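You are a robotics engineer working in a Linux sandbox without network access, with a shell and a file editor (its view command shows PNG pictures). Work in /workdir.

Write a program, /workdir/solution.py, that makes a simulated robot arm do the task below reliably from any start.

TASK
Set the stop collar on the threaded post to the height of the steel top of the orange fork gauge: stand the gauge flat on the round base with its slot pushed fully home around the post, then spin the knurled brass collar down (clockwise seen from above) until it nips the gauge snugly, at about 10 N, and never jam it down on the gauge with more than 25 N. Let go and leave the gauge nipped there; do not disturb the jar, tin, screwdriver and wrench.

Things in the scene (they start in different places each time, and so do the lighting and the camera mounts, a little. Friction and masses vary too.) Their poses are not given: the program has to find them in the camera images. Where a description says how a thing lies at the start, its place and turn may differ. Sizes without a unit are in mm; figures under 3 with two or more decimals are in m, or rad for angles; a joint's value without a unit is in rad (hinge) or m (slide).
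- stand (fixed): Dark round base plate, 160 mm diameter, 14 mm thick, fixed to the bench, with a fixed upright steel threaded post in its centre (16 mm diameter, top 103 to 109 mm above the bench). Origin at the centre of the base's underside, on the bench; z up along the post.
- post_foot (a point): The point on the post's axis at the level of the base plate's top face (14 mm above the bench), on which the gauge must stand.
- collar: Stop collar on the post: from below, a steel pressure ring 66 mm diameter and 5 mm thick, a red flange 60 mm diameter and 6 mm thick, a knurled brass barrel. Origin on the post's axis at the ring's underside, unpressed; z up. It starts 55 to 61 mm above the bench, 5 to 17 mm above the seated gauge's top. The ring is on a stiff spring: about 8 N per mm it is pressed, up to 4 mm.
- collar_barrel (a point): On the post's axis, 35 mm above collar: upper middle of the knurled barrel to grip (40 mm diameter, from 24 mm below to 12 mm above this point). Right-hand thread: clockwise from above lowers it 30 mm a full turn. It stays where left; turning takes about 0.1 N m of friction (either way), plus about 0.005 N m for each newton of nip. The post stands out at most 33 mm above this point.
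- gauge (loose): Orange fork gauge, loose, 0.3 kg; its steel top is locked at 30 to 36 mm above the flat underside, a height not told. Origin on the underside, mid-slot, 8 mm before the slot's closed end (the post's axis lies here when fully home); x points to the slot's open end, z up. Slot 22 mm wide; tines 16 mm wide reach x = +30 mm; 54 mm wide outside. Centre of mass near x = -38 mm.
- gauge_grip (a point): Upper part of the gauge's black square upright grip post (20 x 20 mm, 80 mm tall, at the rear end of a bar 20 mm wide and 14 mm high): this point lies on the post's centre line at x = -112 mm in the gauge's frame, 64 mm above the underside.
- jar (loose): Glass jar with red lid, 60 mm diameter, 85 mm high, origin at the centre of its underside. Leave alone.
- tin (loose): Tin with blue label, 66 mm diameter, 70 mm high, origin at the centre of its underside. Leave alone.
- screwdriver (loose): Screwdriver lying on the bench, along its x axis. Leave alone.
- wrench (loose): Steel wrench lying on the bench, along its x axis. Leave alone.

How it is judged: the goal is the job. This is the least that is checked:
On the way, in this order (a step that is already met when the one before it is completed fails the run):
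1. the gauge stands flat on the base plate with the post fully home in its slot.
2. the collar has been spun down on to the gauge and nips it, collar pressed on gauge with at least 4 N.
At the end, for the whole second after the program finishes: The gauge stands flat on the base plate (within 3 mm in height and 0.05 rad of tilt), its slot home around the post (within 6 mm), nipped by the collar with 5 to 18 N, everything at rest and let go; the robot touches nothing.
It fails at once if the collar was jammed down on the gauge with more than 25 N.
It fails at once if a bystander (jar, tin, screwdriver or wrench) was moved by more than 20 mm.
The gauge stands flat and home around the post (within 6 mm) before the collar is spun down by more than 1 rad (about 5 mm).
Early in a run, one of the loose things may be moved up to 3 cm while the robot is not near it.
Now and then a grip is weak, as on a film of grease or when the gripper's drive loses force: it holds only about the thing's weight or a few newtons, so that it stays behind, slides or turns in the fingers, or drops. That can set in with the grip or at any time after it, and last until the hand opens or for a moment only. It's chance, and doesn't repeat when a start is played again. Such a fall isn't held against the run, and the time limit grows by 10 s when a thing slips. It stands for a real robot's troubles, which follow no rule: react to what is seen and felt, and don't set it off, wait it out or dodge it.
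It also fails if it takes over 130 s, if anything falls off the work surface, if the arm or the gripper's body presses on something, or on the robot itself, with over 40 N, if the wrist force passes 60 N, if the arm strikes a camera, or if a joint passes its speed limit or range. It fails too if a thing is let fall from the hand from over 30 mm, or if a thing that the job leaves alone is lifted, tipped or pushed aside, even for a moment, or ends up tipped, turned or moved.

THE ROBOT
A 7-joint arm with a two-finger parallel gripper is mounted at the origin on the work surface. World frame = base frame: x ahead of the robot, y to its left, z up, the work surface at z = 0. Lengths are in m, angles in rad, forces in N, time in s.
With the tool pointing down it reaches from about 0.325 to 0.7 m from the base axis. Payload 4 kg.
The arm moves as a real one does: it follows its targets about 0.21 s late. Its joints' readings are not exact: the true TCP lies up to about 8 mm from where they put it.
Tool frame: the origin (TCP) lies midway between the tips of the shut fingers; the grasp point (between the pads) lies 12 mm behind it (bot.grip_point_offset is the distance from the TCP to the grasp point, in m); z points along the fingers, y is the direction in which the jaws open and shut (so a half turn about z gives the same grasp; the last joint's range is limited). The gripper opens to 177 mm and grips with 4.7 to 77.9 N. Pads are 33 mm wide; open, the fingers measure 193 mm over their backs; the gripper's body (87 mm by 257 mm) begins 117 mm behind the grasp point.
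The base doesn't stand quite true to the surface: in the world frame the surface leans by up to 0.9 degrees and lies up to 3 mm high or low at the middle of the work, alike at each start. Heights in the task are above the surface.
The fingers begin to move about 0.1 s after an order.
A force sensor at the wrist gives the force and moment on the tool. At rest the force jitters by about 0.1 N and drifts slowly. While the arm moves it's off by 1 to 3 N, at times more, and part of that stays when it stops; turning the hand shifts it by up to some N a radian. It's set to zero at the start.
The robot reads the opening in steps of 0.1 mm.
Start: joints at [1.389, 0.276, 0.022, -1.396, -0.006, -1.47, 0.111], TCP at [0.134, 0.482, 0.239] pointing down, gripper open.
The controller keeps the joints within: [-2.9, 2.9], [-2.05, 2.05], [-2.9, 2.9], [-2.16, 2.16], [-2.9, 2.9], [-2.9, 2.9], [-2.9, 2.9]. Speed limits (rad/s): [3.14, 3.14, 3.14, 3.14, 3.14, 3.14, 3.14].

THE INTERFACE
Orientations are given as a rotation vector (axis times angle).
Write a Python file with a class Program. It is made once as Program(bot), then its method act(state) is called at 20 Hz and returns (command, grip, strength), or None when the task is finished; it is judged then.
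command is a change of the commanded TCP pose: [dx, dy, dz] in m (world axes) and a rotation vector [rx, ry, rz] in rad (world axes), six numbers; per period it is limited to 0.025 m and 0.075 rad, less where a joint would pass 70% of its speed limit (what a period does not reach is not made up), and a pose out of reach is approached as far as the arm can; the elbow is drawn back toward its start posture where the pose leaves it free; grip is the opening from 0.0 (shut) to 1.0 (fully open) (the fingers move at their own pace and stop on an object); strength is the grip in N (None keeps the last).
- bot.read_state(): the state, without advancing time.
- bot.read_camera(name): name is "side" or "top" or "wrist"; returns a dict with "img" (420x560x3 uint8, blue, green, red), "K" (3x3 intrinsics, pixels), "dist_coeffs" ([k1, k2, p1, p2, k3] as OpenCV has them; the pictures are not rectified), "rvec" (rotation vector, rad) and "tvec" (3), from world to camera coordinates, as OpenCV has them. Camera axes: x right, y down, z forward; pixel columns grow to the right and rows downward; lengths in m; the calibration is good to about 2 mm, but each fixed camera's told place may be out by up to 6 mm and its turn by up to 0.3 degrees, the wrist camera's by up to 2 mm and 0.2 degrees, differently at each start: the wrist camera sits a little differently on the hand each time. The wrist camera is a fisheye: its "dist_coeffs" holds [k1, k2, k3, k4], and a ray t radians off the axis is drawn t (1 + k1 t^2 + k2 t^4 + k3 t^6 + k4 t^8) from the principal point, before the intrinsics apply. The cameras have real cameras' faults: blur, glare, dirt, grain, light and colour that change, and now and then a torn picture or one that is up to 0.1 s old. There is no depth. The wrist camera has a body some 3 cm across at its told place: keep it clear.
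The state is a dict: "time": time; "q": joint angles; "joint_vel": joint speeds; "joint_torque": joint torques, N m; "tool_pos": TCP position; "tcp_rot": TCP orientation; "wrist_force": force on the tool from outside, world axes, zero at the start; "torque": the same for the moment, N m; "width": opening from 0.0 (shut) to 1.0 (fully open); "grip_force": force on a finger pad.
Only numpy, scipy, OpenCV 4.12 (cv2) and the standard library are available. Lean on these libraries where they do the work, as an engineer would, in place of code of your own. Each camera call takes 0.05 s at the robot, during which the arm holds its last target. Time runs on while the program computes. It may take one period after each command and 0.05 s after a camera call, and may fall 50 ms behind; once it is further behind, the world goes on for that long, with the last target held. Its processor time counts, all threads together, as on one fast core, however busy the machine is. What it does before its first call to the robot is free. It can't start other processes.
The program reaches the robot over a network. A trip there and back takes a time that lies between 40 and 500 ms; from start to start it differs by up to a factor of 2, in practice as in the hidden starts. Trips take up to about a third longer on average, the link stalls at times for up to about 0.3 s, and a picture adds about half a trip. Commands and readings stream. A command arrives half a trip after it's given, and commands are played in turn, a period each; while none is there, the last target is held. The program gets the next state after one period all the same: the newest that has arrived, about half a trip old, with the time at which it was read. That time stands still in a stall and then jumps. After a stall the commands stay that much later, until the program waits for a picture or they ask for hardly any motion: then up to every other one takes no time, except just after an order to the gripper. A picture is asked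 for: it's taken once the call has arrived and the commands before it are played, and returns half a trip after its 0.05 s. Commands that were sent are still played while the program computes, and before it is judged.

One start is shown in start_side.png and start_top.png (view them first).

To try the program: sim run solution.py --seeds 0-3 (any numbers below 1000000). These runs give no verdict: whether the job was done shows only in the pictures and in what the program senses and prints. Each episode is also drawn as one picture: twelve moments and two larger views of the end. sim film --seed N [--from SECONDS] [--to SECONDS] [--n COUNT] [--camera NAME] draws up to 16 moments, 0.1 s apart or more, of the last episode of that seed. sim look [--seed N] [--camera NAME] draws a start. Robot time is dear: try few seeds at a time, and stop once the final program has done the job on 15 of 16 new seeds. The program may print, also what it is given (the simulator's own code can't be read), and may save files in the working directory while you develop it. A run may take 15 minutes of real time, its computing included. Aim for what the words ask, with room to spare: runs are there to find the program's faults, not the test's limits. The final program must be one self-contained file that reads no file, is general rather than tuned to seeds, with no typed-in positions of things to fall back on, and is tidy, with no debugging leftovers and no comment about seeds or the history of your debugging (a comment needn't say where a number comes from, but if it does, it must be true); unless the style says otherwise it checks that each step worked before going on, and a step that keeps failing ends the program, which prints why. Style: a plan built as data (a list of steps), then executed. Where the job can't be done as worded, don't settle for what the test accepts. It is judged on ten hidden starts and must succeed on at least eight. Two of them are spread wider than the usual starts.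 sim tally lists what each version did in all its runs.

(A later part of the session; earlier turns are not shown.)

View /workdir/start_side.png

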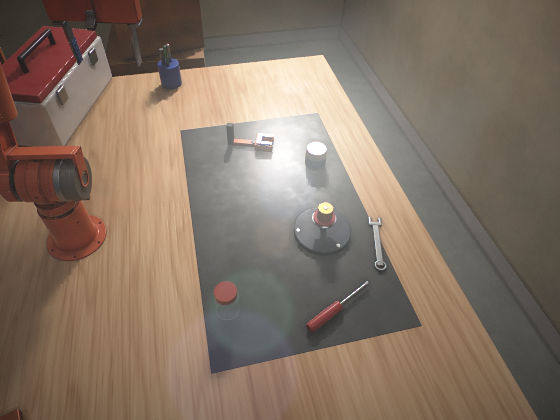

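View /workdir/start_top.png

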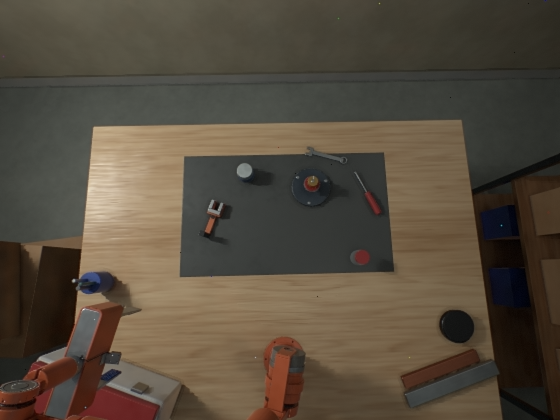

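```bash
cd /workdir; python3 -c "
import cv2,numpy as np,pickle
from scipy.spatial.transform import Rotation as Ro
np.set_printoptions(precision=3,suppress=True,linewidth=200)
log,pics=pickle.load(open('dev/p2.pkl','rb'))
B=np.array([[-1.1143,-4.7998,-0.0764,-0.1701,0.053,-0.0469],[4.9251,0.4893,-0.0052,0.0086,-0.1791,-0.0033],[-0.3831,4.9444,-0.0722,0.1781,0.0132,0.0482]])
S=np.array([0.658,-0.022,0])
for i,(st,p,y,tag) in enumerate(log):
  R=Ro.from_rotvec(st['tcp_rot']).as_matrix();yw=np.arctan2(R[1,0],R[0,0])
  W=np.r_[st['wrist_force'],st['torque']]-np.array([1,np.cos(yw),np.sin(yw)])@B
  H=Ro.from_rotvec([0,0,-0.6]).as_matrix().T
  if tag in('close','lift','carry') and i%8==0 or tag in('touch','up','in','home','set','open') and i%3==0:
    print(tag,round(st['time'],2),H@(p-S)*1e3,H@(st['tool_pos']-S)*1e3,H@W[:3],H@W[3:],H@R[:,2]*1e3,round(st['width']*177,1),round(st['grip_force'],1))
"
```

```bash
cd /workdir; python3 -c "
import cv2,numpy as np,pickle
from scipy.spatial.transform import Rotation as Ro
np.set_printoptions(precision=3,suppress=True,linewidth=200)
log,pics=pickle.load(open('dev/p2.pkl','rb'))
B=np.array([[-1.1143,-4.7998,-0.0764,-0.1701,0.053,-0.0469],[4.9251,0.4893,-0.0052,0.0086,-0.1791,-0.0033],[-0.3831,4.9444,-0.0722,0.1781,0.0132,0.0482]])
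S=np.array([0.658,-0.022,0])
for i,(st,p,y,tag) in enumerate(log):
  R=Ro.from_rotvec(st['tcp_rot']).as_matrix();yw=np.arctan2(R[1,0],R[0,0])
  W=np.r_[st['wrist_force'],st['torque']]-np.array([1,np.cos(yw),np.sin(yw)])@B
  if tag in('grip','stiff','rel') and i%6==0 or tag=='turn' and i%3==0:
    print(tag,round(st['time'],2),round(y,2),round(yw,3),(p-S)*1e3,(st['tool_pos']-S)*1e3,W,round(st['width']*177,1),round(st['grip_force'],1))
cv2.imwrite('dev/a.png',np.vstack([np.hstack([cv2.resize(pics[i][1]['img'][150:340,330:560],None,fx=4,fy=4,interpolation=cv2.INTER_CUBIC) for i in j]) for j in ((5,6),(7,8))]))
"
```

View /workdir/dev/a.png

```text
close 7.06 [-202.46   177.686   44.   ] [-202.562  177.286   43.128] [-0.169 -0.056 -0.034] [-0.001  0.011 -0.001] [   5.831   -3.419 -999.977] 58.5 0.0
close 7.48 [-202.46   177.686   44.   ] [-202.562  177.363   43.496] [ 0.015  0.152 -0.141] [ 0.01   0.012 -0.003] [   6.056   -2.983 -999.977] 48.9 0.0
close 7.88 [-202.46   177.686   44.   ] [-202.956  179.14    43.742] [-0.024  2.268  1.253] [ 0.354  0.002 -0.023] [   7.3      0.028 -999.973] 19.6 59.8
lift 8.87 [-202.46   177.686   45.458] [-202.525  177.757   43.727] [-0.746  3.52   2.987] [ 0.849  0.17  -0.057] [   6.32    -2.071 -999.978] 19.6 59.8
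lift 9.24 [-202.46   177.686   57.794] [-202.495  177.468   43.724] [-0.57   3.324  2.545] [ 0.868  0.095 -0.043] [   6.267   -2.793 -999.976] 19.6 59.8
lift 9.67 [-202.46   177.686   67.826] [-201.578  173.092   49.871] [ 1.009 -0.979 -2.747] [ 0.165 -0.132  0.006] [   3.675   -9.229 -999.951] 19.6 59.8
lift 10.07 [-202.46   177.686   68.   ] [-202.61   177.067   63.808] [-0.054  0.311 -3.466] [ 0.239 -0.03  -0.006] [   5.872   -3.434 -999.977] 19.6 59.8
carry 11.09 [-202.508  177.539   68.   ] [-202.177  177.992   68.021] [ 0.002  0.061 -3.296] [ 0.231 -0.031 -0.005] [   6.728   -1.71  -999.976] 19.6 59.8
carry 11.47 [-205.956  166.891   68.   ] [-202.175  178.02    68.044] [-0.001 -0.05  -3.535] [ 0.231 -0.031  0.005] [   6.751   -1.665 -999.976] 19.6 59.8
carry 11.88 [-213.7    142.976   68.   ] [-204.325  172.14    67.579] [ 0.391 -0.275 -3.554] [ 0.266 -0.036 -0.007] [   5.673   -3.56  -999.978] 19.6 59.8
carry 12.29 [-224.104  110.848   68.   ] [-210.161  153.851   67.745] [-0.004  0.499 -3.626] [ 0.263  0.02  -0.002] [   6.181   -1.99  -999.979] 19.6 59.8
carry 12.69 [-235.531   75.561   68.   ] [-219.43   125.056   67.996] [-0.113 -0.311 -3.322] [ 0.239  0.088 -0.005] [   6.391    0.005 -999.98 ] 19.6 59.8
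carry 13.07 [-246.344   42.169   68.   ] [-229.791   92.974   68.218] [ 0.16   0.75  -3.117] [ 0.2    0.15  -0.005] [   6.19     2.133 -999.979] 19.6 59.8
carry 13.49 [-254.907   15.727   68.   ] [-241.205   55.783   68.493] [-0.838 -0.177 -3.464] [ 0.138  0.213 -0.005] [   6.667    3.37  -999.972] 19.6 59.8
carry 13.89 [-259.583    1.288   68.   ] [-251.121   24.121   68.673] [ 0.016 -0.372 -3.431] [ 0.076  0.249 -0.002] [   5.015    0.341 -999.987] 19.6 59.8
carry 14.29 [-260.    0.   68.] [-258.898    5.039   68.644] [-0.15   0.273 -3.056] [ 0.035  0.268 -0.004] [   3.109    1.608 -999.994] 19.6 59.8
carry 14.68 [-260.    0.   68.] [-259.754   -0.649   68.048] [ 0.001  0.155 -3.482] [ 0.031  0.243 -0.002] [   3.009    5.556 -999.98 ] 19.6 59.8
carry 15.68 [-248.966    0.      67.448] [-260.068   -0.309   67.488] [ 0.209 -0.182 -3.181] [ 0.005  0.256 -0.003] [   2.605    6.296 -999.977] 19.6 59.8
carry 16.1 [-220.    0.   66.] [-254.895    0.932   67.264] [ 0.25   0.252 -3.336] [ 0.029  0.236 -0.009] [   3.852    8.312 -999.958] 19.6 59.8
carry 16.5 [-191.034    0.      64.552] [-233.443    0.557   66.139] [-0.041  0.151 -3.088] [ 0.012  0.271 -0.003] [   2.782    6.513 -999.975] 19.6 59.8
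carry 16.89 [-180.    0.   64.] [-204.204   -1.422   64.737] [ 0.77   0.075 -3.024] [ 0.009  0.264 -0.006] [   2.536    5.991 -999.979] 19.6 59.8
carry 17.28 [-180.    0.   64.] [-184.057   -0.378   63.686] [ 0.227  0.029 -3.236] [ 0.021  0.216 -0.005] [   2.582    6.211 -999.977] 19.6 59.8
touch 18.23 [-180.      0.     63.85] [-180.056   -0.313   63.516] [ 0.04  -0.123 -3.254] [ 0.013  0.262 -0.005] [   2.563    6.261 -999.977] 19.6 59.8
touch 18.38 [-180.     0.    63.4] [-180.079   -0.291   63.518] [-0.059 -0.009 -3.228] [ 0.015  0.254 -0.001] [   2.567    6.257 -999.977] 19.6 59.8
touch 18.5 [-180.      0.     62.95] [-180.082   -0.296   63.513] [ 0.084 -0.153 -3.217] [ 0.013  0.259 -0.004] [   2.562    6.237 -999.977] 19.6 59.8
touch 18.66 [-180.     0.    62.5] [-180.055   -0.331   63.502] [ 0.14   0.018 -3.427] [ 0.007  0.25  -0.002] [   2.556    6.226 -999.977] 19.6 59.8
touch 18.82 [-180.      0.     62.05] [-180.252   -0.505   63.197] [-0.164  0.112 -3.321] [ 0.012  0.264 -0.006] [   2.089    5.713 -999.981] 19.6 59.8
touch 18.98 [-180.     0.    61.6] [-180.453   -0.734   62.821] [ 0.202 -0.275 -3.391] [0.006 0.247 0.001] [   1.549    5.066 -999.986] 19.6 59.8
touch 19.12 [-180.      0.     61.15] [-180.479   -0.788   62.428] [ 0.157 -0.02  -3.002] [ 0.022  0.255 -0.004] [   1.427    4.923 -999.987] 19.6 59.8
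touch 19.27 [-180.     0.    60.7] [-180.169   -0.405   62.025] [-0.09   0.065 -3.275] [ 0.023  0.252 -0.007] [   2.212    5.835 -999.981] 19.6 59.8
touch 19.41 [-180.      0.     60.25] [-180.02    -0.239   61.673] [-0.103 -0.122 -3.444] [ 0.013  0.261 -0.   ] [   2.549    6.236 -999.977] 19.6 59.8
touch 19.55 [-180.     0.    59.8] [-179.901   -0.107   61.294] [ 0.045  0.117 -3.364] [ 0.025  0.257 -0.007] [   2.799    6.514 -999.975] 19.6 59.8
touch 19.71 [-180.      0.     59.35] [-179.795    0.019   60.882] [-0.059  0.142 -2.878] [ 0.023  0.261 -0.011] [   3.003    6.765 -999.973] 19.6 59.8
touch 19.87 [-180.     0.    58.9] [-179.692    0.137   60.483] [ 0.034 -0.143 -3.142] [ 0.017  0.257 -0.005] [   3.203    6.986 -999.97 ] 19.6 59.8
touch 20.02 [-180.      0.     58.45] [-179.593    0.242   60.093] [-0.07   0.138 -2.94 ] [ 0.023  0.266 -0.005] [   3.377    7.189 -999.968] 19.6 59.8
touch 20.13 [-180.    0.   58.] [-179.528    0.319   59.827] [-0.074  0.197 -2.916] [ 0.02   0.269 -0.004] [   3.486    7.319 -999.967] 19.6 59.8
touch 20.32 [-180.      0.     57.55] [-179.448    0.404   59.31 ] [ 0.172  0.266 -3.058] [0.037 0.245 0.   ] [   3.677    7.495 -999.965] 19.6 59.8
touch 20.48 [-180.     0.    57.1] [-179.826   -0.03    58.554] [ 0.318  0.08  -3.169] [ 0.017  0.247 -0.01 ] [   2.962    6.711 -999.973] 19.6 59.8
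touch 20.61 [-180.      0.     56.65] [-179.938   -0.096   58.127] [-0.023  0.232 -2.266] [ 0.01   0.265 -0.009] [   2.838    6.592 -999.974] 19.6 59.8
touch 20.75 [-180.     0.    56.2] [-180.045   -0.057   57.888] [-0.829 -0.12  -0.359] [-0.081  0.282 -0.041] [   2.915    6.527 -999.974] 19.6 59.8
touch 20.93 [-180.     0.    56.2] [-180.215    0.025   57.542] [-1.93  -0.95   2.229] [-0.304  0.254 -0.104] [   3.135    6.251 -999.976] 19.6 59.8
touch 21.05 [-180.     0.    56.2] [-180.328    0.099   57.296] [-2.705 -1.527  4.919] [-0.491  0.243 -0.161] [   3.263    6.108 -999.976] 19.6 59.9
touch 21.21 [-180.     0.    56.2] [-180.455    0.158   57.028] [-3.547 -2.065  7.535] [-0.665  0.235 -0.219] [   3.414    5.869 -999.977] 19.7 60.0
touch 21.35 [-180.     0.    56.2] [-180.504    0.16    56.92 ] [-4.226 -2.129  8.713] [-0.693  0.316 -0.216] [   3.326    5.933 -999.977] 19.7 60.0
touch 21.52 [-180.     0.    56.2] [-180.541    0.153   56.859] [-4.358 -2.025  9.18 ] [-0.693  0.305 -0.223] [   3.361    5.943 -999.977] 19.7 60.1
touch 21.68 [-180.     0.    56.2] [-180.561    0.135   56.825] [-4.307 -1.946  9.082] [-0.669  0.269 -0.218] [   3.41     5.947 -999.977] 19.7 60.1
up 22.41 [-180.       0.      56.244] [-180.61     0.055   56.723] [-4.117 -1.446  9.727] [-0.58   0.158 -0.199] [   3.617    5.979 -999.976] 19.7 60.1
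up 22.57 [-180.       0.      56.795] [-180.608    0.047   56.722] [-4.074 -1.539  9.794] [-0.582  0.15  -0.194] [   3.613    5.982 -999.976] 19.7 60.1
up 22.7 [-180.     0.    57.7] [-180.617    0.052   56.712] [-4.198 -1.471  9.677] [-0.575  0.154 -0.2  ] [   3.611    5.978 -999.976] 19.7 60.1
up 22.87 [-180.       0.      58.605] [-180.621    0.041   56.708] [-4.067 -1.249  9.726] [-0.561  0.146 -0.19 ] [   3.622    5.935 -999.976] 19.7 60.1
up 23.02 [-180.       0.      59.156] [-180.609    0.032   56.731] [-3.884 -1.469  9.647] [-0.542  0.1   -0.189] [   3.701    5.957 -999.975] 19.7 60.1
up 23.17 [-180.     0.    59.2] [-180.607   -0.002   56.742] [-3.527 -1.355  9.192] [-0.498  0.047 -0.172] [   3.724    5.997 -999.975] 19.7 60.1
up 23.3 [-180.     0.    59.2] [-180.595   -0.036   56.759] [-3.355 -1.19   9.001] [-0.46   0.008 -0.163] [   3.785    6.006 -999.975] 19.7 60.1
up 23.47 [-180.     0.    59.2] [-180.571   -0.094   56.852] [-2.453 -0.922  7.767] [-0.332 -0.127 -0.129] [   3.788    5.807 -999.976] 19.7 60.0
up 23.59 [-180.     0.    59.2] [-180.517   -0.134   56.968] [-1.561 -0.529  6.638] [-0.274 -0.205 -0.116] [   3.765    5.655 -999.977] 19.7 60.0
up 23.76 [-180.     0.    59.2] [-180.491   -0.146   57.035] [-1.394 -0.661  5.89 ] [-0.235 -0.224 -0.102] [   3.731    5.742 -999.977] 19.7 60.0
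in 23.9 [-178.2   -0.    59.2] [-180.472   -0.151   57.075] [-1.298 -0.583  5.521] [-0.224 -0.238 -0.095] [   3.783    5.799 -999.976] 19.7 60.0
in 24.05 [-176.4   -0.    59.2] [-180.463   -0.168   57.095] [-1.128 -0.535  5.038] [-0.206 -0.252 -0.094] [   3.81     5.827 -999.976] 19.7 59.9
in 24.06 [-174.6   -0.    59.2] [-180.466   -0.164   57.097] [-1.127 -0.623  5.04 ] [-0.208 -0.253 -0.087] [   3.811    5.833 -999.976] 19.7 59.9
in 24.35 [-172.8   -0.    59.2] [-180.126   -0.192   57.82 ] [0.336 0.007 0.067] [ 0.004 -0.061 -0.01 ] [   2.244    6.283 -999.978] 19.6 59.8
in 24.51 [-171.    -0.    59.2] [-179.948   -0.439   58.222] [-0.644 -0.263 -1.536] [0.021 0.294 0.005] [   0.95     5.584 -999.984] 19.6 59.8
in 24.65 [-169.2   -0.    59.2] [-179.614    0.056   58.306] [-1.07  -0.308 -1.994] [-0.068  0.335 -0.047] [   0.886    5.659 -999.984] 19.6 59.8
in 24.81 [-167.4   -0.    59.2] [-177.581    0.246   58.39 ] [-0.617  0.025 -3.14 ] [ 0.024  0.273 -0.004] [   1.52     6.348 -999.979] 19.6 59.8
in 24.96 [-165.6   -0.    59.2] [-175.188   -0.263   58.485] [-0.248  0.115 -3.35 ] [0.022 0.259 0.002] [   1.739    6.489 -999.977] 19.6 59.8
in 25.12 [-163.8   -0.    59.2] [-172.357   -1.181   58.606] [-0.041 -0.027 -3.412] [ 0.021  0.256 -0.008] [   1.983    6.571 -999.976] 19.6 59.8
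in 25.26 [-162.    -0.    59.2] [-170.781   -1.023   58.659] [ 0.163 -0.297 -3.2  ] [0.005 0.253 0.003] [   2.118    6.565 -999.976] 19.6 59.8
in 25.39 [-160.2   -0.    59.2] [-169.451   -0.732   58.686] [ 0.088  0.031 -3.159] [ 0.02   0.251 -0.003] [   2.151    6.582 -999.976] 19.6 59.8
in 25.57 [-158.4   -0.    59.2] [-167.465   -0.626   58.715] [ 0.162 -0.153 -3.367] [0.008 0.267 0.001] [   2.295    6.456 -999.977] 19.6 59.8
in 25.71 [-156.6   -0.    59.2] [-165.568   -0.794   58.76 ] [-0.35  -0.169 -2.864] [0.022 0.263 0.005] [   2.749    6.082 -999.978] 19.6 59.8
in 25.86 [-154.8   -0.    59.2] [-163.66    -0.944   58.773] [-0.18  -0.068 -3.045] [-0.005  0.257 -0.007] [   2.935    5.835 -999.979] 19.6 59.8
in 26.01 [-154.2   -0.    59.2] [-162.133   -0.56    58.731] [-0.158 -0.139 -2.675] [ 0.019  0.266 -0.011] [   2.681    6.106 -999.978] 19.6 59.8
in 26.15 [-154.2   -0.    59.2] [-160.519   -0.421   58.725] [ 0.268 -0.247 -3.271] [ 0.013  0.259 -0.002] [   2.629    6.179 -999.977] 19.6 59.8
in 26.32 [-154.2   -0.    59.2] [-158.564   -0.36    58.718] [-0.061 -0.308 -3.434] [0.007 0.265 0.004] [   2.586    6.215 -999.977] 19.6 59.8
in 26.47 [-154.2   -0.    59.2] [-156.775   -0.339   58.716] [ 0.208 -0.176 -3.147] [0.012 0.255 0.   ] [   2.569    6.227 -999.977] 19.6 59.8
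in 26.61 [-154.2   -0.    59.2] [-155.195   -0.331   58.707] [-0.008 -0.247 -3.105] [ 0.004  0.246 -0.003] [   2.625    6.223 -999.977] 19.6 59.8
in 26.77 [-154.2   -0.    59.2] [-154.5     -0.335   58.701] [ 0.115 -0.288 -3.459] [ 0.006  0.252 -0.002] [   2.541    6.221 -999.977] 19.6 59.8
in 26.91 [-154.2   -0.    59.2] [-154.353   -0.296   58.714] [-0.039 -0.243 -3.4  ] [0.004 0.259 0.002] [   2.532    6.269 -999.977] 19.6 59.8
in 27.78 [-152.4   -0.    59.2] [-154.249   -0.308   58.708] [-0.002 -0.116 -3.367] [ 0.01   0.259 -0.003] [   2.573    6.238 -999.977] 19.6 59.8
in 27.93 [-150.6   -0.    59.2] [-154.264   -0.298   58.704] [ 0.005 -0.273 -3.331] [ 0.006  0.263 -0.003] [   2.549    6.235 -999.977] 19.6 59.8
in 28.08 [-148.8   -0.    59.2] [-154.255   -0.296   58.71 ] [ 0.113 -0.071 -3.368] [0.013 0.266 0.001] [   2.55     6.264 -999.977] 19.6 59.8
in 28.23 [-147.    -0.    59.2] [-153.557   -0.374   58.739] [-0.193 -0.352 -3.317] [-0.012  0.248 -0.007] [   2.531    6.249 -999.977] 19.6 59.8
in 28.38 [-145.2   -0.    59.2] [-152.096   -0.263   58.722] [ 0.218  0.246 -2.983] [ 0.022  0.261 -0.005] [   2.601    6.267 -999.977] 19.6 59.8
in 28.42 [-143.4   -0.    59.2] [-151.593   -0.302   58.731] [-0.246 -0.139 -2.893] [ 0.014  0.252 -0.004] [   2.658    6.224 -999.977] 19.6 59.8
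in 28.68 [-141.6   -0.    59.2] [-151.206    0.067   58.63 ] [-6.247 -1.298  2.44 ] [-0.425  1.72  -0.195] [  -0.594    4.13  -999.991] 19.6 59.8
in 28.84 [-141.    -0.    59.2] [-151.071    0.051   58.679] [-9.895 -1.175  4.71 ] [-0.473  2.446 -0.236] [  -2.833    3.112 -999.991] 19.6 59.8
in 28.99 [-141.    -0.    59.2] [-151.029    0.062   58.697] [-11.024  -1.456   5.764] [-0.511  2.712 -0.268] [  -3.671    2.682 -999.99 ] 19.6 59.8
in 29.12 [-141.    -0.    59.2] [-150.952    0.053   58.729] [-13.624  -1.642   8.032] [-0.569  3.299 -0.282] [  -5.204    1.887 -999.985] 19.6 59.8
in 29.27 [-141.    -0.    59.2] [-150.878    0.105   58.76 ] [-16.898  -2.414  11.078] [-0.776  3.944 -0.317] [  -7.781    1.134 -999.969] 19.6 59.9
in 29.42 [-141.    -0.    59.2] [-150.79     0.135   58.819] [-19.901  -2.918  13.691] [-0.923  4.538 -0.345] [ -10.235    0.404 -999.948] 19.6 59.9
in 29.57 [-141.    -0.    59.2] [-150.74     0.147   58.883] [-21.233  -3.364  14.737] [-1.04   4.813 -0.355] [ -11.447   -0.025 -999.934] 19.6 59.9
in 29.74 [-141.    -0.    59.2] [-150.733    0.151   58.889] [-21.23   -3.267  14.877] [-1.08   4.829 -0.35 ] [ -11.802   -0.075 -999.93 ] 19.6 59.9
home 29.89 [-140.55   -0.     59.2 ] [-150.727    0.159   58.894] [-21.32   -3.446  14.979] [-1.099  4.825 -0.355] [ -11.89    -0.028 -999.929] 19.6 59.9
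home 30.04 [-140.1   -0.    59.2] [-150.728    0.155   58.889] [-21.356  -3.625  15.199] [-1.121  4.813 -0.357] [ -11.974    0.009 -999.928] 19.6 59.9
home 30.15 [-139.65   -0.     59.2 ] [-150.729    0.163   58.887] [-21.343  -3.678  15.356] [-1.136  4.81  -0.358] [ -12.018    0.035 -999.928] 19.6 59.9
home 30.33 [-139.2   -0.    59.2] [-150.715    0.157   58.906] [-21.767  -3.621  15.434] [-1.136  4.897 -0.356] [ -12.272    0.036 -999.925] 19.6 59.9
home 30.48 [-138.75   -0.     59.2 ] [-150.701    0.18    58.901] [-22.38   -3.631  15.882] [-1.155  5.035 -0.363] [ -12.798   -0.17  -999.918] 19.6 60.0
home 30.64 [-138.3   -0.    59.2] [-150.706    0.178   58.904] [-22.758  -3.653  16.288] [-1.173  5.114 -0.376] [ -13.137   -0.319 -999.914] 19.7 60.0
home 30.76 [-137.85   -0.     59.2 ] [-150.697    0.182   58.897] [-23.382  -3.689  16.856] [-1.183  5.232 -0.383] [ -13.481   -0.482 -999.909] 19.7 60.0
home 30.94 [-137.4   -0.    59.2] [-150.676    0.21    58.908] [-24.469  -4.014  17.846] [-1.212  5.454 -0.397] [ -14.211   -0.764 -999.899] 19.7 60.0
home 31.07 [-137.25   -0.     59.2 ] [-150.663    0.199   58.905] [-25.277  -4.059  18.368] [-1.23   5.618 -0.419] [ -14.817   -1.034 -999.89 ] 19.7 60.0
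home 31.24 [-137.25   -0.     59.2 ] [-150.635    0.207   58.931] [-26.146  -3.983  19.678] [-1.308  5.842 -0.425] [ -15.54    -1.376 -999.878] 19.7 60.0
home 31.39 [-137.25   -0.     59.2 ] [-150.578    0.179   58.996] [-27.046  -4.207  20.37 ] [-1.322  6.095 -0.42 ] [ -16.2     -1.654 -999.867] 19.7 60.0
home 31.53 [-137.25   -0.     59.2 ] [-150.573    0.191   59.001] [-27.719  -4.372  21.049] [-1.385  6.231 -0.416] [ -16.953   -1.778 -999.855] 19.7 60.1
home 31.69 [-137.25   -0.     59.2 ] [-150.569    0.206   59.006] [-28.501  -4.498  21.5  ] [-1.421  6.358 -0.436] [ -17.551   -1.95  -999.844] 19.7 60.1
home 31.82 [-137.25   -0.     59.2 ] [-150.568    0.22    59.01 ] [-28.482  -4.607  21.783] [-1.439  6.368 -0.427] [ -17.736   -1.947 -999.841] 19.7 60.1
home 31.82 [-137.25   -0.     59.2 ] [-150.568    0.22    59.01 ] [-28.482  -4.607  21.783] [-1.439  6.368 -0.427] [ -17.736   -1.947 -999.841] 19.7 60.1
set 32.73 [-137.25   -0.     58.9 ] [-150.559    0.224   59.006] [-28.545  -4.865  22.286] [-1.505  6.354 -0.431] [ -17.988   -1.826 -999.837] 19.7 60.1
set 32.9 [-137.25   -0.     58.6 ] [-150.571    0.229   59.006] [-28.653  -4.866  22.27 ] [-1.501  6.358 -0.428] [ -18.005   -1.826 -999.836] 19.7 60.1
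set 33.04 [-137.25   -0.     58.3 ] [-150.573    0.22    59.006] [-28.533  -4.911  22.184] [-1.504  6.363 -0.43 ] [ -18.01    -1.843 -999.836] 19.7 60.1
set 33.2 [-137.25   -0.     58.  ] [-150.58     0.215   58.993] [-28.543  -4.962  22.243] [-1.512  6.358 -0.434] [ -18.029   -1.853 -999.836] 19.7 60.1
set 33.33 [-137.25   -0.     57.7 ] [-150.565    0.236   59.003] [-28.535  -4.845  22.238] [-1.51   6.355 -0.431] [ -18.003   -1.817 -999.836] 19.7 60.1
set 33.49 [-137.25   -0.     57.4 ] [-150.594    0.228   58.953] [-29.273  -4.891  24.139] [-1.545  6.487 -0.434] [ -18.114   -1.935 -999.834] 19.7 60.1
set 33.65 [-137.25   -0.     57.1 ] [-150.602    0.227   58.923] [-29.632  -4.922  25.194] [-1.567  6.564 -0.44 ] [ -18.179   -1.991 -999.833] 19.7 60.1
set 33.79 [-137.25   -0.     57.1 ] [-150.633    0.263   58.887] [-29.547  -5.438  26.187] [-1.698  6.516 -0.459] [ -18.242   -2.045 -999.832] 19.7 60.2
set 33.94 [-137.25   -0.     57.1 ] [-150.653    0.277   58.854] [-29.879  -5.579  27.13 ] [-1.746  6.565 -0.459] [ -18.317   -2.091 -999.83 ] 19.7 60.2
set 34.1 [-137.25   -0.     57.1 ] [-150.663    0.282   58.818] [-30.106  -5.713  28.182] [-1.79   6.617 -0.467] [ -18.38    -2.15  -999.829] 19.7 60.2
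set 34.24 [-137.25   -0.     57.1 ] [-150.669    0.287   58.807] [-30.165  -5.743  28.727] [-1.82   6.632 -0.469] [ -18.394   -2.18  -999.828] 19.7 60.2
set 34.4 [-137.25   -0.     57.1 ] [-150.668    0.296   58.806] [-30.316  -5.706  28.755] [-1.791  6.671 -0.475] [ -18.435   -2.13  -999.828] 19.7 60.2
set 34.52 [-137.25   -0.     57.1 ] [-150.672    0.289   58.798] [-30.486  -5.786  29.142] [-1.816  6.697 -0.47 ] [ -18.488   -2.116 -999.827] 19.7 60.2
open 34.69 [-137.25   -0.     57.1 ] [-150.666    0.284   58.795] [-30.53   -5.861  29.182] [-1.829  6.706 -0.47 ] [ -18.513   -2.109 -999.826] 19.7 60.2
open 34.83 [-137.25   -0.     57.1 ] [-150.683    0.287   58.79 ] [-30.507  -5.821  29.314] [-1.834  6.705 -0.472] [ -18.548   -2.106 -999.826] 19.7 60.2
open 34.99 [-137.25   -0.     57.1 ] [-150.673    0.278   58.784] [-30.528  -5.807  29.214] [-1.847  6.713 -0.472] [ -18.561   -2.106 -999.826] 19.7 60.2
open 35.13 [-137.25   -0.     57.1 ] [-150.699    0.413   58.742] [-27.934  -4.915  22.74 ] [-1.162  7.074 -0.056] [ -18.605   -1.732 -999.825] 19.9 17.2
open 35.29 [-137.25   -0.     57.1 ] [-139.268    2.849   57.598] [-0.531 -0.358  0.952] [ 0.013 -0.029  0.007] [   2.603    7.706 -999.967] 44.6 0.0
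open 35.44 [-137.25   -0.     57.1 ] [-135.962   -0.378   57.383] [ 0.166 -0.643  0.04 ] [-0.025 -0.024  0.001] [   4.119    6.618 -999.97 ] 57.8 0.0
open 35.6 [-137.25    -0.      60.447] [-135.781   -0.896   57.244] [-0.703 -0.693  0.421] [-0.072  0.079 -0.004] [   3.886    6.107 -999.974] 58.4 0.0
open 35.73 [-137.25    -0.      69.272] [-135.586   -1.104   57.262] [-0.002  0.163  0.139] [-0.009  0.011  0.003] [   4.078    6.017 -999.974] 58.5 0.0
open 35.9 [-137.25    -0.      81.748] [-135.483   -1.211   57.291] [-0.148 -0.231  0.37 ] [-0.01   0.012  0.01 ] [   4.183    5.983 -999.973] 58.5 0.0
open 36.02 [-137.25   -0.     96.05] [-135.462   -1.239   57.3  ] [-0.041 -0.279  0.579] [-0.006  0.013 -0.003] [   4.216    5.962 -999.973] 58.5 0.0
open 36.2 [-137.25    -0.     110.352] [-137.694   -3.551   58.896] [-0.365 -0.565 -0.798] [-0.024  0.023 -0.004] [  -1.574    0.04  -999.999] 58.5 0.0
open 36.35 [-137.25    -0.     122.828] [-136.781   -2.684   69.685] [-0.194 -1.287 -0.105] [-0.006  0.009  0.004] [   0.904    2.317 -999.997] 58.5 0.0
open 36.48 [-137.25    -0.     131.653] [-136.344   -2.19    81.803] [ 0.697  0.092 -0.16 ] [-0.018 -0.015  0.   ] [   2.574    3.895 -999.989] 58.5 0.0
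open 36.64 [-137.25   -0.    135.  ] [-137.037   -0.713   96.96 ] [ 0.301 -0.225 -0.486] [-0.008  0.003  0.001] [   2.75     5.613 -999.98 ] 58.5 0.0
```

```text
grip 45.38 2.3 2.295 [ 0.  0. 82.] [-0.376 -0.228 81.411] [-0.046 -0.087 -0.009 -0.01   0.002  0.001] 70.7 0.0
grip 45.69 2.3 2.295 [ 0.  0. 82.] [-0.251 -0.241 81.497] [-0.21  -0.157 -0.015 -0.016  0.003 -0.002] 55.5 0.0
grip 45.99 2.3 2.295 [ 0.  0. 82.] [ 0.036  0.009 81.528] [ 0.166  0.4    0.225 -0.006  0.021 -0.008] 39.7 10.0
grip 46.29 2.3 2.295 [ 0.  0. 82.] [ 0.037  0.021 81.524] [ 0.263  0.553  0.201  0.034  0.024 -0.013] 39.7 10.0
grip 46.61 2.3 2.295 [ 0.  0. 82.] [ 0.032  0.019 81.511] [ 0.209  0.479  0.155  0.032  0.036 -0.007] 39.7 10.0
grip 46.9 2.3 2.295 [ 0.  0. 82.] [ 0.034  0.019 81.504] [ 0.209  0.449  0.203  0.034  0.037 -0.003] 39.7 10.0
grip 47.21 2.3 2.295 [ 0.  0. 82.] [ 0.025  0.014 81.505] [ 0.159  0.533  0.241  0.015  0.045 -0.011] 39.4 30.0
grip 47.51 2.3 2.295 [ 0.  0. 82.] [ 0.025  0.028 81.508] [ 0.392  0.467  0.14   0.003 -0.005 -0.008] 39.4 30.0
stiff 48.39 2.3 2.295 [ 1.  0. 82.] [ 0.029  0.027 81.506] [ 0.41   0.556 -0.027  0.006  0.002 -0.004] 39.4 30.0
stiff 48.7 2.3 2.295 [ 1.  0. 82.] [ 0.016  0.022 81.498] [ 0.414  0.587 -0.075  0.02   0.    -0.014] 39.4 30.0
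stiff 48.99 2.3 2.295 [ 1.  0. 82.] [ 0.042  0.038 81.502] [ 0.174  0.791  0.168  0.108  0.024 -0.006] 39.4 30.0
stiff 49.27 2.3 2.295 [ 1.  0. 82.] [ 0.038  0.022 81.496] [-0.012  1.194  0.225  0.203  0.034 -0.003] 39.4 30.0
stiff 49.56 2.3 2.295 [ 0.  1. 82.] [ 0.042  0.019 81.492] [-0.016  1.569  0.271  0.288  0.036 -0.006] 39.4 30.0
stiff 49.9 2.3 2.295 [ 0.  1. 82.] [ 0.073  0.005 81.485] [-1.344  1.388  0.689  0.253  0.411  0.011] 39.4 30.0
stiff 50.19 2.3 2.295 [ 0.  1. 82.] [ 0.123  0.019 81.442] [-3.17   0.771  3.851  0.078  0.924  0.005] 39.4 30.0
stiff 50.48 2.3 2.295 [ 0.   0.5 82.5] [ 0.12   0.021 81.404] [-3.112  0.681  6.115  0.042  0.941  0.006] 39.4 30.0
stiff 50.73 2.3 2.295 [ 0.  0. 83.] [ 0.107  0.03  81.398] [-3.03   0.621  5.789  0.026  0.884  0.008] 39.4 30.0
stiff 51.1 2.3 2.295 [ 0.  0. 83.] [ 0.091  0.019 81.413] [-2.3    0.842  5.274  0.094  0.725 -0.006] 39.4 30.0
stiff 51.39 2.3 2.295 [ 0.  0. 83.] [ 0.075  0.01  81.413] [-1.625  1.305  5.169  0.18   0.551 -0.005] 39.4 30.0
stiff 51.69 2.3 2.295 [ 0.  0. 82.] [ 0.056  0.006 81.409] [-0.944  1.614  4.997  0.258  0.386  0.002] 39.4 30.0
stiff 51.98 2.3 2.295 [ 0.  0. 82.] [ 0.021  0.006 81.463] [ 0.421  1.244  0.877  0.193  0.016 -0.002] 39.4 30.0
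stiff 52.29 2.3 2.295 [ 0.  0. 82.] [ 0.026 -0.002 81.488] [0.423 1.452 0.146 0.261 0.003 0.002] 39.4 30.0
stiff 52.58 2.3 2.295 [ 0.  0. 82.] [ 0.03  -0.006 81.492] [ 0.536  1.649 -0.85   0.297  0.01  -0.008] 39.4 30.0
turn 52.75 2.25 2.295 [ 0.     0.    81.785] [ 0.03  -0.019 81.5  ] [ 0.488  1.643 -1.13   0.324  0.017 -0.007] 39.4 30.0
turn 52.89 2.21 2.295 [ 0.    0.   81.57] [ 0.028 -0.003 81.497] [ 0.505  1.808 -1.032  0.336  0.011  0.001] 39.4 30.0
turn 53.05 2.16 2.295 [ 0.     0.    81.355] [ 0.035 -0.023 81.505] [ 0.555  1.81  -1.142  0.377  0.018  0.004] 39.4 30.0
turn 53.19 2.12 2.282 [ 0.     0.    81.141] [ 0.03  -0.021 81.468] [ 0.817  1.79  -2.289  0.325  0.015  0.107] 39.4 30.0
turn 53.33 2.07 2.247 [ 0.     0.    80.926] [ 0.002 -0.049 81.348] [ 0.426  1.904 -6.192  0.234  0.025  0.133] 39.4 30.0
turn 53.49 2.03 2.202 [ 0.     0.    80.711] [-0.169  0.004 81.239] [  6.227   0.776 -13.853   0.067  -1.607   0.165] 39.4 30.0
turn 53.63 1.98 2.16 [ 0.     0.    80.496] [-0.196 -0.031 81.032] [  7.157   1.131 -14.019   0.047  -1.651   0.17 ] 39.4 30.0
turn 53.8 1.94 2.11 [ 0.     0.    80.281] [-0.223 -0.048 80.794] [  6.834   0.986 -14.243   0.039  -1.621   0.163] 39.4 30.0
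turn 53.94 1.89 2.068 [ 0.     0.    80.066] [-0.237 -0.047 80.571] [  7.337   0.808 -14.371   0.029  -1.626   0.162] 39.4 30.0
turn 54.09 1.85 2.023 [ 0.     0.    79.851] [-0.265 -0.054 80.354] [  7.757   0.581 -13.89    0.02   -1.621   0.161] 39.4 30.0
turn 54.25 1.8 1.975 [ 0.     0.    79.637] [-0.285 -0.066 80.132] [  6.925   0.869 -13.65    0.011  -1.578   0.168] 39.4 30.0
turn 54.4 1.76 1.93 [ 0.     0.    79.422] [-0.314 -0.071 79.904] [  7.503   1.237 -13.752   0.021  -1.594   0.158] 39.4 30.0
turn 54.55 1.71 1.885 [ 0.     0.    79.207] [-0.333 -0.095 79.679] [  6.861   0.418 -14.421   0.005  -1.571   0.168] 39.4 30.0
turn 54.69 1.67 1.843 [ 0.     0.    78.992] [-0.346 -0.085 79.478] [  6.829   0.858 -14.003   0.009  -1.563   0.16 ] 39.4 30.0
turn 54.85 1.62 1.795 [ 0.     0.    78.777] [-0.369 -0.082 79.245] [  6.819   0.28  -14.265   0.012  -1.554   0.161] 39.4 30.0
turn 54.99 1.58 1.753 [ 0.     0.    78.562] [-0.397 -0.096 79.027] [  6.319   0.637 -14.27    0.007  -1.541   0.162] 39.4 30.0
turn 55.13 1.54 1.71 [ 0.     0.    78.347] [-0.414 -0.091 78.816] [  6.961   0.101 -14.314   0.003  -1.541   0.165] 39.4 30.0
turn 55.3 1.49 1.66 [ 0.     0.    78.133] [-0.439 -0.092 78.578] [  7.097   0.312 -14.061   0.011  -1.547   0.163] 39.4 30.0
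turn 55.42 1.45 1.625 [ 0.     0.    77.918] [-0.457 -0.089 78.406] [  7.014   0.476 -13.869   0.002  -1.531   0.166] 39.4 30.0
turn 55.6 1.4 1.57 [ 0.     0.    77.703] [-0.479 -0.097 78.134] [  6.917   0.249 -14.116  -0.006  -1.523   0.161] 39.4 30.0
turn 55.73 1.36 1.53 [ 0.     0.    77.488] [-0.496 -0.092 77.946] [  6.807   0.363 -14.275  -0.009  -1.504   0.166] 39.4 30.0
turn 55.9 1.31 1.48 [ 0.     0.    77.273] [-0.522 -0.103 77.699] [  6.823   0.829 -14.045   0.002  -1.501   0.161] 39.4 30.0
turn 56.03 1.27 1.44 [ 0.     0.    77.058] [-0.53  -0.098 77.513] [  7.018   0.412 -13.418  -0.005  -1.507   0.16 ] 39.4 30.0
turn 56.2 1.22 1.39 [ 0.     0.    76.843] [-0.556 -0.104 77.272] [  6.226   0.28  -14.657  -0.018  -1.482   0.176] 39.4 30.0
turn 56.33 1.18 1.352 [ 0.     0.    76.629] [-0.579 -0.101 77.076] [  6.415   0.428 -14.338  -0.017  -1.47    0.169] 39.4 30.0
turn 56.48 1.13 1.305 [ 0.     0.    76.414] [-0.581 -0.101 76.861] [  6.411  -0.009 -13.695  -0.018  -1.463   0.174] 39.4 30.0
turn 56.65 1.09 1.255 [ 0.     0.    76.199] [-0.609 -0.089 76.62 ] [  6.143   1.163 -14.128  -0.016  -1.419   0.175] 39.4 30.0
turn 56.77 1.04 1.22 [ 0.     0.    75.984] [-0.611 -0.088 76.454] [  6.269   0.139 -14.068  -0.028  -1.412   0.171] 39.4 30.0
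turn 56.93 1.0 1.17 [ 0.     0.    75.769] [-0.628 -0.087 76.214] [  5.987   0.534 -14.737  -0.04   -1.385   0.174] 39.4 30.0
turn 57.08 0.95 1.125 [ 0.     0.    75.554] [-0.647 -0.08  75.999] [  5.224   0.503 -15.075  -0.056  -1.339   0.177] 39.4 29.9
turn 57.24 0.91 1.078 [ 0.     0.    75.339] [-0.665 -0.085 75.766] [  5.168   0.582 -15.043  -0.059  -1.294   0.172] 39.4 29.9
turn 57.39 0.86 1.033 [ 0.     0.    75.125] [-0.681 -0.087 75.553] [  5.214   0.384 -15.233  -0.077  -1.269   0.176] 39.4 29.9
turn 57.55 0.82 0.985 [ 0.    0.   74.91] [-0.689 -0.077 75.329] [  5.106   0.216 -15.032  -0.094  -1.217   0.179] 39.4 29.9
turn 57.68 0.77 0.945 [ 0.     0.    74.695] [-0.696 -0.072 75.146] [  4.572   0.359 -15.572  -0.101  -1.21    0.176] 39.4 29.9
turn 57.83 0.73 0.902 [ 0.    0.   74.48] [-0.72  -0.073 74.925] [  4.78    0.635 -14.49   -0.079  -1.22    0.178] 39.4 29.9
turn 57.98 0.68 0.854 [ 0.     0.    74.265] [-0.735 -0.074 74.688] [  5.325   1.296 -14.133  -0.075  -1.228   0.173] 39.4 29.9
turn 58.14 0.64 0.807 [ 0.    0.   74.05] [-0.768 -0.073 74.436] [  4.319   0.903 -12.795  -0.058  -1.213   0.174] 39.4 29.9
turn 58.27 0.59 0.766 [ 0.     0.    73.835] [-0.772 -0.074 74.235] [  3.746   1.19  -12.6    -0.049  -1.088   0.169] 39.4 29.9
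turn 58.43 0.55 0.719 [ 0.    0.   73.62] [-0.769 -0.082 73.998] [  3.88    1.264 -12.201  -0.015  -0.907   0.162] 39.4 29.9
turn 58.58 0.5 0.673 [ 0.     0.    73.406] [-0.776 -0.073 73.772] [  2.533   1.728 -11.608   0.01   -0.76    0.164] 39.4 29.9
turn 58.74 0.46 0.626 [ 0.     0.    73.191] [-0.778 -0.069 73.539] [  1.994   1.609 -11.373   0.039  -0.575   0.169] 39.4 29.9
turn 58.88 0.41 0.583 [ 0.     0.    72.976] [-0.771 -0.062 73.326] [  1.588   1.692 -11.305   0.056  -0.371   0.168] 39.4 29.9
turn 59.04 0.37 0.536 [ 0.     0.    72.761] [-0.766 -0.061 73.099] [  0.668   1.989 -10.353   0.083  -0.156   0.163] 39.4 29.9
turn 59.2 0.32 0.488 [ 0.     0.    72.546] [-0.771 -0.058 72.881] [  0.202   2.449 -10.607   0.104  -0.008   0.169] 39.4 29.9
turn 59.34 0.28 0.446 [ 0.     0.    72.331] [-0.783 -0.051 72.679] [ -0.209   2.346 -10.906   0.097   0.001   0.175] 39.4 29.9
turn 59.49 0.23 0.401 [ 0.     0.    72.116] [-0.803 -0.047 72.469] [ -0.114   1.898 -11.04    0.105   0.001   0.183] 39.4 29.9
turn 59.65 0.19 0.353 [ 0.     0.    71.902] [-0.792  0.009 72.295] [  0.278   2.668 -11.121   0.194   0.007   0.19 ] 39.4 29.9
turn 59.79 0.14 0.311 [ 0.     0.    71.687] [-0.788  0.032 72.092] [ -1.241   2.392 -11.199   0.207   0.187   0.195] 39.4 29.9
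turn 59.93 0.1 0.268 [ 0.     0.    71.472] [-0.775  0.022 71.893] [ -0.798   2.508 -11.083   0.232   0.394   0.198] 39.4 29.9
turn 60.1 0.07 0.219 [ 0.     0.    71.329] [-0.753  0.033 71.656] [ -1.737   2.564 -11.474   0.266   0.658   0.233] 39.4 29.9
turn 60.24 0.07 0.176 [ 0.     0.    71.329] [-0.722  0.029 71.471] [ -2.595   3.707 -10.838   0.29    0.884   0.251] 39.4 29.9
turn 60.4 0.07 0.129 [ 0.     0.    71.329] [-0.717  0.049 71.249] [ -3.956   3.316 -10.882   0.316   1.124   0.252] 39.4 29.9
turn 60.55 0.07 0.087 [ 0.     0.    71.329] [-0.654  0.096 71.116] [ -3.859   2.971 -11.113   0.376   1.165   0.274] 39.4 29.9
turn 60.69 0.07 0.066 [ 0.     0.    71.329] [-0.655  0.111 71.019] [ -4.039   2.403 -10.717   0.191   1.207   0.284] 39.4 29.9
turn 60.85 0.07 0.06 [ 0.     0.    71.329] [-0.58   0.107 70.844] [-7.786  3.115 -0.644  0.442  2.181  0.221] 39.4 29.9
turn 60.99 0.07 0.058 [ 0.     0.    71.329] [-0.539  0.119 70.74 ] [-10.007   3.524   4.71    0.627   2.765   0.186] 39.4 30.0
rel 61.91 0.07 0.058 [ 0.     0.    71.329] [-0.598  0.104 70.774] [-7.708  3.427  3.354  0.564  2.128  0.202] 39.4 30.0
rel 62.21 0.07 0.056 [ 0.     0.    71.329] [ 4.819 -2.139 71.434] [ 0.51  -0.28   0.883 -0.024 -0.026  0.002] 50.3 0.0
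rel 62.51 0.07 0.057 [ 0.     0.    71.329] [ 1.246 -1.921 71.079] [ 0.052  0.035  0.306  0.011  0.017 -0.005] 70.7 0.0
rel 62.81 0.07 0.06 [ 0.     0.    74.974] [ 0.121 -0.447 70.953] [ 0.129  0.032 -0.195  0.01   0.007 -0.001] 70.7 0.0
rel 63.1 0.07 0.06 [ 0.     0.    96.844] [-0.157 -0.211 70.878] [-0.023  0.151  0.229  0.006  0.005  0.003] 70.7 0.0
rel 63.41 0.07 0.06 [  0.      0.    121.954] [-2.555 -0.255 75.352] [-0.303 -0.155 -0.608 -0.005  0.024  0.002] 70.7 0.0
rel 63.71 0.07 0.06 [  0.      0.    131.329] [-0.556 -0.227 98.615] [ 0.303  0.338 -0.353  0.011  0.006  0.003] 70.7 0.0
rel 64.0 0.07 0.06 [  0.      0.    131.329] [ -0.122  -0.218 121.511] [-0.444 -0.214  0.417  0.002  0.007 -0.002] 70.7 0.0
rel 64.28 0.07 0.06 [  0.      0.    131.329] [ -0.281  -0.199 129.878] [-0.14  -0.14   0.406  0.003  0.012  0.001] 70.7 0.0
```

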